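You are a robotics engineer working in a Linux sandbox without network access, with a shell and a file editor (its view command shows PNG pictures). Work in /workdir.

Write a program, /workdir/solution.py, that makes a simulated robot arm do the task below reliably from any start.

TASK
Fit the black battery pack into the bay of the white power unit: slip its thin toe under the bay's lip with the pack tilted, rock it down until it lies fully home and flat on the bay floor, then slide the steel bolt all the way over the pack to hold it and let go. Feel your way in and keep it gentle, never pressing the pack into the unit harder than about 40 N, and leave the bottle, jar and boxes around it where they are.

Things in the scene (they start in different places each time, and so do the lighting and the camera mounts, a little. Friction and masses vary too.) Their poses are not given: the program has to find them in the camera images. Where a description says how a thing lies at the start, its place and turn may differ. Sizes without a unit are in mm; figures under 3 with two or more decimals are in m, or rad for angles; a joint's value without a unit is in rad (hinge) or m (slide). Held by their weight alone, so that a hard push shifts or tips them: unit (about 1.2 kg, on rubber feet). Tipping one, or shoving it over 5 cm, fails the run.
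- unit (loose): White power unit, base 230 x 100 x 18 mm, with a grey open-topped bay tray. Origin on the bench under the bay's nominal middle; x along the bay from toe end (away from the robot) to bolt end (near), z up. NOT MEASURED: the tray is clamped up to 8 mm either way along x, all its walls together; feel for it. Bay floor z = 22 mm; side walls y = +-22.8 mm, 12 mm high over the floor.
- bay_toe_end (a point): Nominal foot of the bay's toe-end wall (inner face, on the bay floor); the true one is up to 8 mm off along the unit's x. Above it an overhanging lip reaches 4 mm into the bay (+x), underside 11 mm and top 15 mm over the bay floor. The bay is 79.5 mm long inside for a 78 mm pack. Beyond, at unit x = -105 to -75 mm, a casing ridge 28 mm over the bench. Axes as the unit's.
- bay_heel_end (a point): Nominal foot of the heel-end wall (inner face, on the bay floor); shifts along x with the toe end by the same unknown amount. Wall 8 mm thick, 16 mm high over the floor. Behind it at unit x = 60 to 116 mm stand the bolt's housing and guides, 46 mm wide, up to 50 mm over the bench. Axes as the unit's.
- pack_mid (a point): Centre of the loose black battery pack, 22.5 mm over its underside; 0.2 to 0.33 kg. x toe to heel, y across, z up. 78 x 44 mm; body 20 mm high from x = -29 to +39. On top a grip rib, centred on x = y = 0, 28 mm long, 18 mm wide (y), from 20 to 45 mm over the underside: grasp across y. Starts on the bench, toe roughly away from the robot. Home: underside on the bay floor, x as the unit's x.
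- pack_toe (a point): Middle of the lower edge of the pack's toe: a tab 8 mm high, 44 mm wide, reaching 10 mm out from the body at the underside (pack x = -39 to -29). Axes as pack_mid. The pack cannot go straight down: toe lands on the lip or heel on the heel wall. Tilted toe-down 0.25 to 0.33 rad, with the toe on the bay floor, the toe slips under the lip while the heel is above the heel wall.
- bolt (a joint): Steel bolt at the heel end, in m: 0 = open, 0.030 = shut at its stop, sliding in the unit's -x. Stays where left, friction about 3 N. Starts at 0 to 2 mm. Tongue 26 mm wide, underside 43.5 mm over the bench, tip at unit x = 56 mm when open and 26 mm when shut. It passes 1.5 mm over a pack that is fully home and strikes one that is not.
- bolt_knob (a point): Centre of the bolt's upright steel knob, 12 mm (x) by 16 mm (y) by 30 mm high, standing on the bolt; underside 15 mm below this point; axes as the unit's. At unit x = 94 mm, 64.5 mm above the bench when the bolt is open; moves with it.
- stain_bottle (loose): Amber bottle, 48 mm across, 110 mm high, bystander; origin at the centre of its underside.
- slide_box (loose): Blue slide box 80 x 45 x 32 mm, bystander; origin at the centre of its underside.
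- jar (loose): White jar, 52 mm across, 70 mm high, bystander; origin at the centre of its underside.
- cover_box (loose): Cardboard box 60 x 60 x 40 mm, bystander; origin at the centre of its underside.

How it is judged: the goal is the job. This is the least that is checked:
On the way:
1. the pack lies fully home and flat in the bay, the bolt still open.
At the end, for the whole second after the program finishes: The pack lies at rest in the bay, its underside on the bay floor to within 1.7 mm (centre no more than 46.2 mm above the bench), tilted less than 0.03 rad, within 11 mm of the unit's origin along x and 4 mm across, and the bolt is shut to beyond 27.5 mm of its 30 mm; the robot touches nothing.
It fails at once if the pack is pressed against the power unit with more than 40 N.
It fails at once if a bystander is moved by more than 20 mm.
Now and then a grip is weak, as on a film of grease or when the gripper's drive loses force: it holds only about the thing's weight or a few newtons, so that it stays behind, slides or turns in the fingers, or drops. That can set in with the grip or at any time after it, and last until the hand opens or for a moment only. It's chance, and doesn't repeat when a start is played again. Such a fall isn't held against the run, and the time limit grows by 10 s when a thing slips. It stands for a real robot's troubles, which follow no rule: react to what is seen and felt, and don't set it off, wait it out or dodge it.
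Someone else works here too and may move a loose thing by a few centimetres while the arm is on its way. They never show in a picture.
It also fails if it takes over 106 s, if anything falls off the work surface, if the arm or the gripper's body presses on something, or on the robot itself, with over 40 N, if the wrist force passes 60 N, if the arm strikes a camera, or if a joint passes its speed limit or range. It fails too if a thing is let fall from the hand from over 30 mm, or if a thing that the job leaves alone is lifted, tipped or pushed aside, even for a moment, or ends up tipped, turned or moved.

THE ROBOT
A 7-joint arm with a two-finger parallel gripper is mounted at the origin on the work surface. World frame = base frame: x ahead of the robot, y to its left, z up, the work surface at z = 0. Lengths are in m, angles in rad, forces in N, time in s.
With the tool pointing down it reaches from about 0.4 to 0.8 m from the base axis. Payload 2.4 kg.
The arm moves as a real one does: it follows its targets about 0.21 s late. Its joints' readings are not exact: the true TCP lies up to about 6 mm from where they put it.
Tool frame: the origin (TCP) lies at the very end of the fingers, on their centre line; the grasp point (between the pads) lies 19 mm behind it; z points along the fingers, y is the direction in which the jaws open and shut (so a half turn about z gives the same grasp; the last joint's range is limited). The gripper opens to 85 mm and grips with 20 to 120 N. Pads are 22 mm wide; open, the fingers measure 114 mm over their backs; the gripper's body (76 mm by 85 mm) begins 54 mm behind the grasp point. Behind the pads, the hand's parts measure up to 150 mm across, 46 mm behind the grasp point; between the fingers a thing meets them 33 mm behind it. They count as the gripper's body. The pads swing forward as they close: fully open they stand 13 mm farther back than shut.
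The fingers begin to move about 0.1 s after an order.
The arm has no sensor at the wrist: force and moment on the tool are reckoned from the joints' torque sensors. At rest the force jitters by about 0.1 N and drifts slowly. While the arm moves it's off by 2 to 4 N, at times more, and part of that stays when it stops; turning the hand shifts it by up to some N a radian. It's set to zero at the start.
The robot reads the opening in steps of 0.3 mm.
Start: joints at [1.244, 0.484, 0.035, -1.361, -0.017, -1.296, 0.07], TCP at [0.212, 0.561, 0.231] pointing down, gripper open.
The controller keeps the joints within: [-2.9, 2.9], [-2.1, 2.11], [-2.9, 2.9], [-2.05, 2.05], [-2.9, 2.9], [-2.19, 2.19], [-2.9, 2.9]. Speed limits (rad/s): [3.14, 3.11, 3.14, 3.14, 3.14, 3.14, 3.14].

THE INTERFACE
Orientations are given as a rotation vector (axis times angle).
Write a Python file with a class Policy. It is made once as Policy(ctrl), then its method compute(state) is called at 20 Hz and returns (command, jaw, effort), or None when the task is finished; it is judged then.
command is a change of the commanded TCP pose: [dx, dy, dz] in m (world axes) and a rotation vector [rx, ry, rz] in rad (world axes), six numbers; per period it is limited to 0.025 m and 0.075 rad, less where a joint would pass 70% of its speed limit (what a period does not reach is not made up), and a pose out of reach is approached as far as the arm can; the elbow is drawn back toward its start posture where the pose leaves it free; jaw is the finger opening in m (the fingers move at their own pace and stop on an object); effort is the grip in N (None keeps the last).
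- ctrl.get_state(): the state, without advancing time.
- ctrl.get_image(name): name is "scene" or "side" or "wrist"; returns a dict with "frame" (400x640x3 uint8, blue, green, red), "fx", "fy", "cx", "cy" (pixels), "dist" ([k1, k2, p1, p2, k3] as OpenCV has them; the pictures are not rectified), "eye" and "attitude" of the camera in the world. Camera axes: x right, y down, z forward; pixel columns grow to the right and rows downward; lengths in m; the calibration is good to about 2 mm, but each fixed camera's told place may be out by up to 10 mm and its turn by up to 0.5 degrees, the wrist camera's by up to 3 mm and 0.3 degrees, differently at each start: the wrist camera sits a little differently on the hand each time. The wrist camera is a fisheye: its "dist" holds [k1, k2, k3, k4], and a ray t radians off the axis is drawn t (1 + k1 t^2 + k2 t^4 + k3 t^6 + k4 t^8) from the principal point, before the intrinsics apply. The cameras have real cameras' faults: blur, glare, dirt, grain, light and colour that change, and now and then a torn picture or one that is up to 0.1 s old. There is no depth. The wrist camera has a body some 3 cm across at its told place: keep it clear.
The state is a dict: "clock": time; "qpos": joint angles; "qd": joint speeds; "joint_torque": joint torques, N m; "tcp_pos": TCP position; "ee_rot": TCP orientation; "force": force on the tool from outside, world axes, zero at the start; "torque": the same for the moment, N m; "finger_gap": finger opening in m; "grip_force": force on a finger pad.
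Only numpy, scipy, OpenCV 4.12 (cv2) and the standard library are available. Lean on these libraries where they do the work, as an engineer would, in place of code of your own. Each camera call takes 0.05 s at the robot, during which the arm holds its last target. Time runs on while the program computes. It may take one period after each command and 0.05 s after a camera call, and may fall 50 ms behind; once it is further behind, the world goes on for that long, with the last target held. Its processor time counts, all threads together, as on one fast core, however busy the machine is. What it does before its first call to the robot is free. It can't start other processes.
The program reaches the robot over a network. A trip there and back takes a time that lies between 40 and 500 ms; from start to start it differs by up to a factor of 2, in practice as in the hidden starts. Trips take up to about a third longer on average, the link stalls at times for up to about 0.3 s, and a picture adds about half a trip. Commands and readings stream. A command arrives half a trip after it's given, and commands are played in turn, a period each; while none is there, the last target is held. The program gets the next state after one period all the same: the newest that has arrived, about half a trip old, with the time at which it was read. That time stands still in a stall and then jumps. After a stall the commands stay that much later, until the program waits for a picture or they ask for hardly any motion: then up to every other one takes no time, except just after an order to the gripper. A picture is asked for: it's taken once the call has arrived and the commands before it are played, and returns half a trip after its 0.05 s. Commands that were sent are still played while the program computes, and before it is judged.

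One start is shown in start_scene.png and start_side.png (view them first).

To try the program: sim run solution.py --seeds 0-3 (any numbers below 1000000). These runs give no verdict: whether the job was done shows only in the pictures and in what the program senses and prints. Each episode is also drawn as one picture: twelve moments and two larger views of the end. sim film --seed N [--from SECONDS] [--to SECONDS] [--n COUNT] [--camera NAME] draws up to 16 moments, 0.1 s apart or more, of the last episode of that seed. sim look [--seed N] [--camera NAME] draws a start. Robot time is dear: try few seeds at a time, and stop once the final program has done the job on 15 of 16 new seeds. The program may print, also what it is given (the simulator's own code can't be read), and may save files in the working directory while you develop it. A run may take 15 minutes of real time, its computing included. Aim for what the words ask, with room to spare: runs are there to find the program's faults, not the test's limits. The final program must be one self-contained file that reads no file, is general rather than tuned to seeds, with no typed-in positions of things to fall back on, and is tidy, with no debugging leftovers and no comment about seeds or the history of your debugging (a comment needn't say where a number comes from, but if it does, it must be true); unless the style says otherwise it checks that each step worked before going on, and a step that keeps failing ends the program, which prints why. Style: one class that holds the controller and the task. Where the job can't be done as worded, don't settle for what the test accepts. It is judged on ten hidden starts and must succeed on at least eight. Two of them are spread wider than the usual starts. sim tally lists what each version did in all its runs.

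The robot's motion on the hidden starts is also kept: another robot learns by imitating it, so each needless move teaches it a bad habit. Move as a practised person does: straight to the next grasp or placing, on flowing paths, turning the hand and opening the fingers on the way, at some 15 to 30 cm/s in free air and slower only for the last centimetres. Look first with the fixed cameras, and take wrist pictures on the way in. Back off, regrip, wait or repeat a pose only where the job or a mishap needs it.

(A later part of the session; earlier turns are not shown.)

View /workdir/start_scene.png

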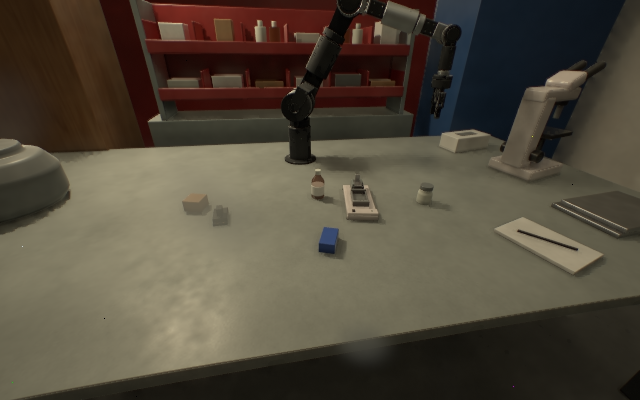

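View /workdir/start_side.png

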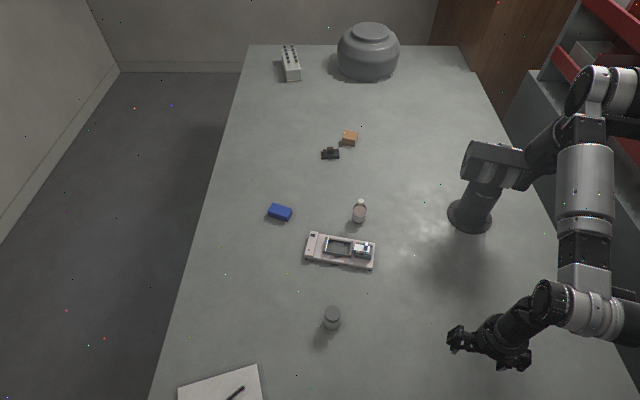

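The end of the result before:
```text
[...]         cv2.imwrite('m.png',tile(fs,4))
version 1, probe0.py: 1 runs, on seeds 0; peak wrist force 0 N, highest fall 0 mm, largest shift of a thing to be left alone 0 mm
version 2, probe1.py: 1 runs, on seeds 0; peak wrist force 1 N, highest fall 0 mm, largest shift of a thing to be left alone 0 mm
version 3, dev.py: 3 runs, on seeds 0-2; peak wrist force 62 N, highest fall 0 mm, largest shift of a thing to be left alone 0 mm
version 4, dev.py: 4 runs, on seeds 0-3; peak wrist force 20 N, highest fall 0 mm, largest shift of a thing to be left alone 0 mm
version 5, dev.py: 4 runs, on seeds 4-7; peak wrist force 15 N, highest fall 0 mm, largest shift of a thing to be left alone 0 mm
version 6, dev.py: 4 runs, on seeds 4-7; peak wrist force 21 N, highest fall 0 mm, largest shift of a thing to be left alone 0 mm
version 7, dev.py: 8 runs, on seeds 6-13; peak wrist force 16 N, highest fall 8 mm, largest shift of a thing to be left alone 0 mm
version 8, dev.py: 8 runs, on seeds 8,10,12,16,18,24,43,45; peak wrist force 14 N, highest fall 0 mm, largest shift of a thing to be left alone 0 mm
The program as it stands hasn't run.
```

```bash
cd /workdir && for s in 8 10 12 16 18 24 43 45; do python3 rep.py s data/s$s.pkl | grep -E "data|release|shut_bolt" | cut -c1-130; done; python3 rep.py t data/s16.pkl insert 3
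```

```text
data/s8.pkl
  21.8 release U sup 0.70 [540.4 267.2  -2.8] rpy [    5.1     2.7 -2965.7] tray -0.0 bolt 0.0
  21.8 release home 0.74 [26.2 20.1]
  26.4 shut_bolt feel True 
  27.8 shut_bolt U sup 0.79 [541.1 267.1  -2.2] rpy [    6.1    -4.8 -2965.8] tray 0.4 bolt 29.3
  27.8 shut_bolt home 0.70 [48.3 26.6]
  27.8 shut_bolt bolt True 30.0 29.3
  27.8 shut_bolt ## the pack is home and the bolt is shut
data/s10.pkl
  22.0 release U sup 0.79 [528.5 141.   -4.1] rpy [   0.9    1.8 2934.7] tray 9.1 bolt 0.0
  22.0 release home 0.74 [43.6 41.5]
  26.5 shut_bolt feel True 
  27.9 shut_bolt U sup 0.81 [527.9 141.   -4. ] rpy [   1.1   -4.3 2937.5] tray 8.6 bolt 21.9
  27.9 shut_bolt home 0.74 [54.9 39.7]
  27.9 shut_bolt bolt True 30.0 21.9
  27.9 shut_bolt ## setback: the bolt is not fully shut
  31.8 shut_bolt feel True 
  33.2 shut_bolt U sup 0.76 [527.9 141.   -4. ] rpy [   0.8   -4.  2937.5] tray 8.5 bolt 22.0
  33.2 shut_bolt home 0.72 [55.6 36.5]
  33.2 shut_bolt bolt True 30.0 22.0
  33.2 shut_bolt ## the pack is home and the bolt is shut
data/s12.pkl
  19.1 release U sup 0.75 [ 504.6 -236.    -1.5] rpy [   2.7    2.5 2952.6] tray 6.7 bolt -0.0
  19.1 release home 0.70 [54.5 25.8]
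  23.0 shut_bolt feel True 
  24.5 shut_bolt U sup 0.80 [ 504.6 -235.9   -1.6] rpy [   3.4   -4.3 2951.6] tray 6.8 bolt 28.6
  24.5 shut_bolt home 0.78 [49.1 35.3]
  24.5 shut_bolt bolt True 29.0 28.6
  24.5 shut_bolt ## the pack is home and the bolt is shut
data/s16.pkl
  18.6 release U sup 0.70 [648.  -93.5  -1.8] rpy [   4.3    2.5 3052.6] tray 5.8 bolt 0.0
  18.6 release home 0.69 [38.3 24.7]
  23.0 shut_bolt feel True 
  24.4 shut_bolt U sup 0.82 [648.1 -93.7  -1.4] rpy [   6.8   -6.2 3053.8] tray 5.8 bolt 28.8
  24.4 shut_bolt home 0.89 [56.2 39.4]
  24.4 shut_bolt bolt True 30.0 28.8
  24.4 shut_bolt ## the pack is home and the bolt is shut
data/s18.pkl
  18.4 release U sup 0.73 [ 547.7 -142.5   -1.7] rpy [   1.5    3.5 2890.1] tray -5.2 bolt 0.0
  18.4 release home 0.74 [41.5 37.2]
  23.0 shut_bolt feel True 
  24.4 shut_bolt U sup 0.84 [ 548.2 -143.    -1.2] rpy [   0.3   -2.  2893.6] tray -5.3 bolt 28.4
  24.4 shut_bolt home 0.88 [51.8 37.5]
  24.4 shut_bolt bolt True 30.0 28.4
  24.4 shut_bolt ## the pack is home and the bolt is shut
data/s24.pkl
  19.3 release U sup 0.74 [ 509.3 -115.9   -3.7] rpy [   -6.3     7.1 -3132.1] tray 6.8 bolt 0.0
  19.3 release home 0.71 [56.3 39. ]
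  23.1 shut_bolt feel True 
  24.5 shut_bolt U sup 0.81 [ 511.1 -115.9   -2.3] rpy [   -8.5    -1.6 -3131.5] tray 6.8 bolt 29.2
  24.5 shut_bolt home 0.85 [59.4 36.7]
  24.5 shut_bolt bolt True 28.8 29.2
  24.5 shut_bolt ## the pack is home and the bolt is shut
data/s43.pkl
  20.3 release U sup 0.76 [586.7  66.5  -2.9] rpy [   -0.5     5.4 -2938. ] tray -0.5 bolt -0.0
  20.3 release home 0.82 [59.8 40.5]
  24.4 shut_bolt feel True 
  25.9 shut_bolt U sup 0.82 [587.6  66.3  -2. ] rpy [   -0.9    -2.3 -2935. ] tray -0.2 bolt 29.5
  25.9 shut_bolt home 0.93 [58.3 35.5]
  25.9 shut_bolt bolt True 28.7 29.5
  25.9 shut_bolt ## the pack is home and the bolt is shut
data/s45.pkl
  20.3 release U sup 0.71 [535.2  74.7  -3.7] rpy [   -0.6     2.3 -2950.4] tray 2.8 bolt 0.0
  20.3 release home 0.65 [36.9 33.5]
  25.4 shut_bolt feel True 
  26.9 shut_bolt U sup 0.73 [536.2  74.5  -3.4] rpy [   -2.2    -2.7 -2948.6] tray 3.0 bolt 29.4
  26.9 shut_bolt home 0.75 [50.9 44.9]
  26.9 shut_bolt bolt True 30.0 29.4
  26.9 shut_bolt ## the pack is home and the bolt is shut
insert 10.03 [ 9.  0. 22. 31.] [ 4.5 -8.9 42.4 25.9] [0. 0. 0.] 15.7 98
insert 10.18 [ 9.  0. 22. 31.] [ 6.8 -3.9 30.9 28.8] [ 0.   0.9 -2.2] 15.7 98
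insert 10.65 [ 8.5  0.1 22.  30.8] [ 7.9 -0.1 23.8 30.5] [-0.1 -0.1 -0.9] 15.7 98
insert 10.78 [ 8.7 -0.4 20.2 30.9] [ 7.8  0.  23.7 30.5] [ 0.  -0.1 -1. ] 15.7 98
insert 10.94 [ 8.9 -0.9 18.  31. ] [ 7.6  0.1 23.6 30.5] [ 0.5 -0.5 -0.3] 15.7 98
insert 11.10 [ 9.  -1.1 16.8 31. ] [ 8.6 -0.1 22.3 30.8] [ 0.4  0.3 -1.5] 15.7 98
insert 11.24 [ 9.  -1.2 15.2 31. ] [ 8.7 -0.6 20.5 30.8] [-0.5  0.3 -0.9] 15.7 98
insert 11.38 [ 9.  -1.2 13.7 31. ] [ 8.9 -1.  18.6 30.9] [-0.1 -0.4 -1.4] 15.7 98
insert 11.55 [ 9.  -1.2 12.2 31. ] [ 8.9 -1.1 16.9 30.9] [ 0.1  0.3 -0.6] 15.7 98
insert 11.70 [ 9.  -1.2 10.7 31. ] [ 8.9 -1.2 15.4 30.9] [ 0.5  0.6 -1.3] 15.7 98
insert 11.85 [ 9.  -1.2  9.2 31. ] [ 8.9 -1.2 13.9 30.9] [-0.   1.2 -1.1] 15.7 98
insert 12.00 [ 9.  -1.2  7.7 31. ] [ 8.9 -1.2 12.4 30.9] [ 0.5  0.4 -1.1] 15.7 98
insert 12.14 [ 9.  -1.2  6.2 31. ] [ 8.9 -1.2 11.  30.9] [ 0.8  0.1 -0.5] 15.7 98
insert 12.30 [ 9.  -1.2  4.7 31. ] [ 8.9 -1.2  9.4 30.9] [ 1.1  0.1 -0.4] 15.7 98
insert 12.45 [ 9.  -1.2  3.2 31. ] [ 8.9 -1.2  7.9 30.9] [1.  0.2 0.1] 15.7 98
insert 12.57 [ 9.  -1.2  1.7 31. ] [ 8.9 -1.2  6.7 30.9] [ 0.6  0.  -0.8] 15.7 98
insert 12.75 [ 9.  -1.2  0.7 31. ] [ 8.9 -1.2  4.9 30.9] [ 0.3  0.9 -0.8] 15.7 98
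insert 12.89 [ 9.  -1.2  0.7 31. ] [ 8.9 -1.2  3.8 30.9] [ 0.2  0.5 -0.8] 15.7 98
insert 13.04 [ 9.  -1.2  0.7 31. ] [ 8.9 -1.2  2.6 30.9] [-0.1  0.5 -1.4] 15.7 98
insert 13.16 [ 9.  -1.2  0.2 31. ] [ 9.  -1.2  2.1 30.9] [0.4 0.4 2.5] 15.7 98
insert 13.35 [ 9.  -1.2  2.3 31. ] [ 9.  -1.2  1.9 31. ] [1.1 0.  7.8] 15.7 99
insert 13.50 [ 8.8 -1.2  2.6 31. ] [ 9.1 -1.1  1.8 31. ] [ 1.6 -0.3 12.2] 15.7 99
insert 13.63 [ 7.8 -1.2  2.6 31. ] [ 9.1 -1.1  1.8 31. ] [ 2.2 -0.3 12.5] 15.7 100
insert 13.80 [ 6.6 -1.2  2.6 31. ] [ 9.  -1.1  2.  31. ] [1.3 0.4 6.6] 15.7 99
insert 13.94 [ 5.4 -1.2  2.6 31. ] [ 9.  -1.2  2.  31. ] [0.3 0.6 5.8] 15.7 99
insert 14.09 [ 4.2 -1.3  2.6 31. ] [ 8.3 -1.3  2.5 30.9] [-0.6  0.8 -0.4] 15.7 98
insert 14.25 [ 3.  -1.3  2.6 31. ] [ 6.6 -1.3  3.3 30.8] [ 0.   0.2 -0.8] 15.7 98
insert 14.40 [ 1.8 -1.3  2.6 31. ] [ 5.5 -1.3  3.3 30.9] [ 0.6  0.1 -1.2] 15.7 98
insert 14.55 [ 1.  -1.3  2.6 31. ] [ 4.3 -1.3  3.2 30.9] [ 0.8  0.1 -1.6] 15.7 98
insert 14.69 [ 1.  -1.3  2.6 31. ] [ 3.1 -1.3  3.3 30.9] [ 1.3  0.1 -1.2] 15.7 98
insert 14.85 [ 0.2 -1.3  2.6 31. ] [ 1.9 -1.4  3.3 30.9] [ 0.7  0.6 -0.5] 15.7 98
insert 14.99 [-0.2 -1.4  2.6 31. ] [ 1.7 -1.3  3.2 31. ] [ 2.1  0.4 -0.1] 15.7 98
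insert 15.15 [-0.2 -1.4  2.6 30.1] [ 1.6 -1.4  3.2 31.1] [ 3.5  0.6 -0.1] 15.7 98
insert 15.29 [-0.5 -1.4  2.5 27.3] [ 1.5 -1.3  3.3 31.2] [5.7 0.2 0.6] 15.7 98
insert 15.43 [-0.7 -1.4  2.4 24.6] [ 1.  -1.3  3.3 31.2] [5.5 0.4 0.1] 15.7 98
insert 15.60 [-0.9 -1.4  2.3 22. ] [-0.2 -1.6  2.3 30. ] [5.3 0.9 3.1] 15.7 98
insert 15.71 [-1.1 -1.4  2.2 19.4] [-0.4 -1.6  2.3 28.4] [5.4 0.1 2. ] 15.7 98
insert 15.71 [-1.3 -1.4  2.1 16.8] [-0.4 -1.6  2.3 28.4] [5.4 0.1 2. ] 15.7 98
insert 16.02 [-1.3 -1.4  2.  15.7] [-0.8 -1.   2.6 22.8] [ 4.3  0.9 -2.1] 15.7 98
insert 16.21 [-1.3 -1.4  1.9 13.6] [-1.  -0.9  2.9 20.8] [4.6 0.6 0.7] 15.7 98
insert 16.34 [-1.3 -1.4  1.8 11.3] [-1.2 -0.9  2.7 18.9] [ 4.3  1.3 -0.8] 15.7 98
insert 16.50 [-1.4 -1.4  1.6  9. ] [-1.3 -1.   2.8 16.8] [ 3.7  0.7 -2.8] 15.7 98
insert 16.65 [-1.5 -1.4  1.4  6.7] [-1.5 -1.1  2.7 15.2] [ 4.3  1.3 -0.9] 15.7 98
insert 16.80 [-1.6 -1.4  1.2  4.4] [-1.6 -1.2  2.5 13.1] [4.2 2.  0. ] 15.7 98
insert 16.93 [-1.7 -1.4  1.   2.2] [-1.8 -1.3  2.5 11. ] [ 3.5  2.3 -1. ] 15.7 98
insert 17.10 [-1.7 -1.4  0.9  0.2] [-1.9 -1.5  2.4  8.5] [ 2.6  0.9 -2.1] 15.7 98
insert 17.24 [-1.7 -1.4  0.8 -0. ] [-2.1 -1.7  2.2  6.3] [ 2.6  1.2 -1.1] 15.7 98
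insert 17.40 [-1.7 -1.4  0.8 -0. ] [-2.2 -1.8  2.1  3.9] [ 2.4  0.1 -0.1] 15.7 98
```

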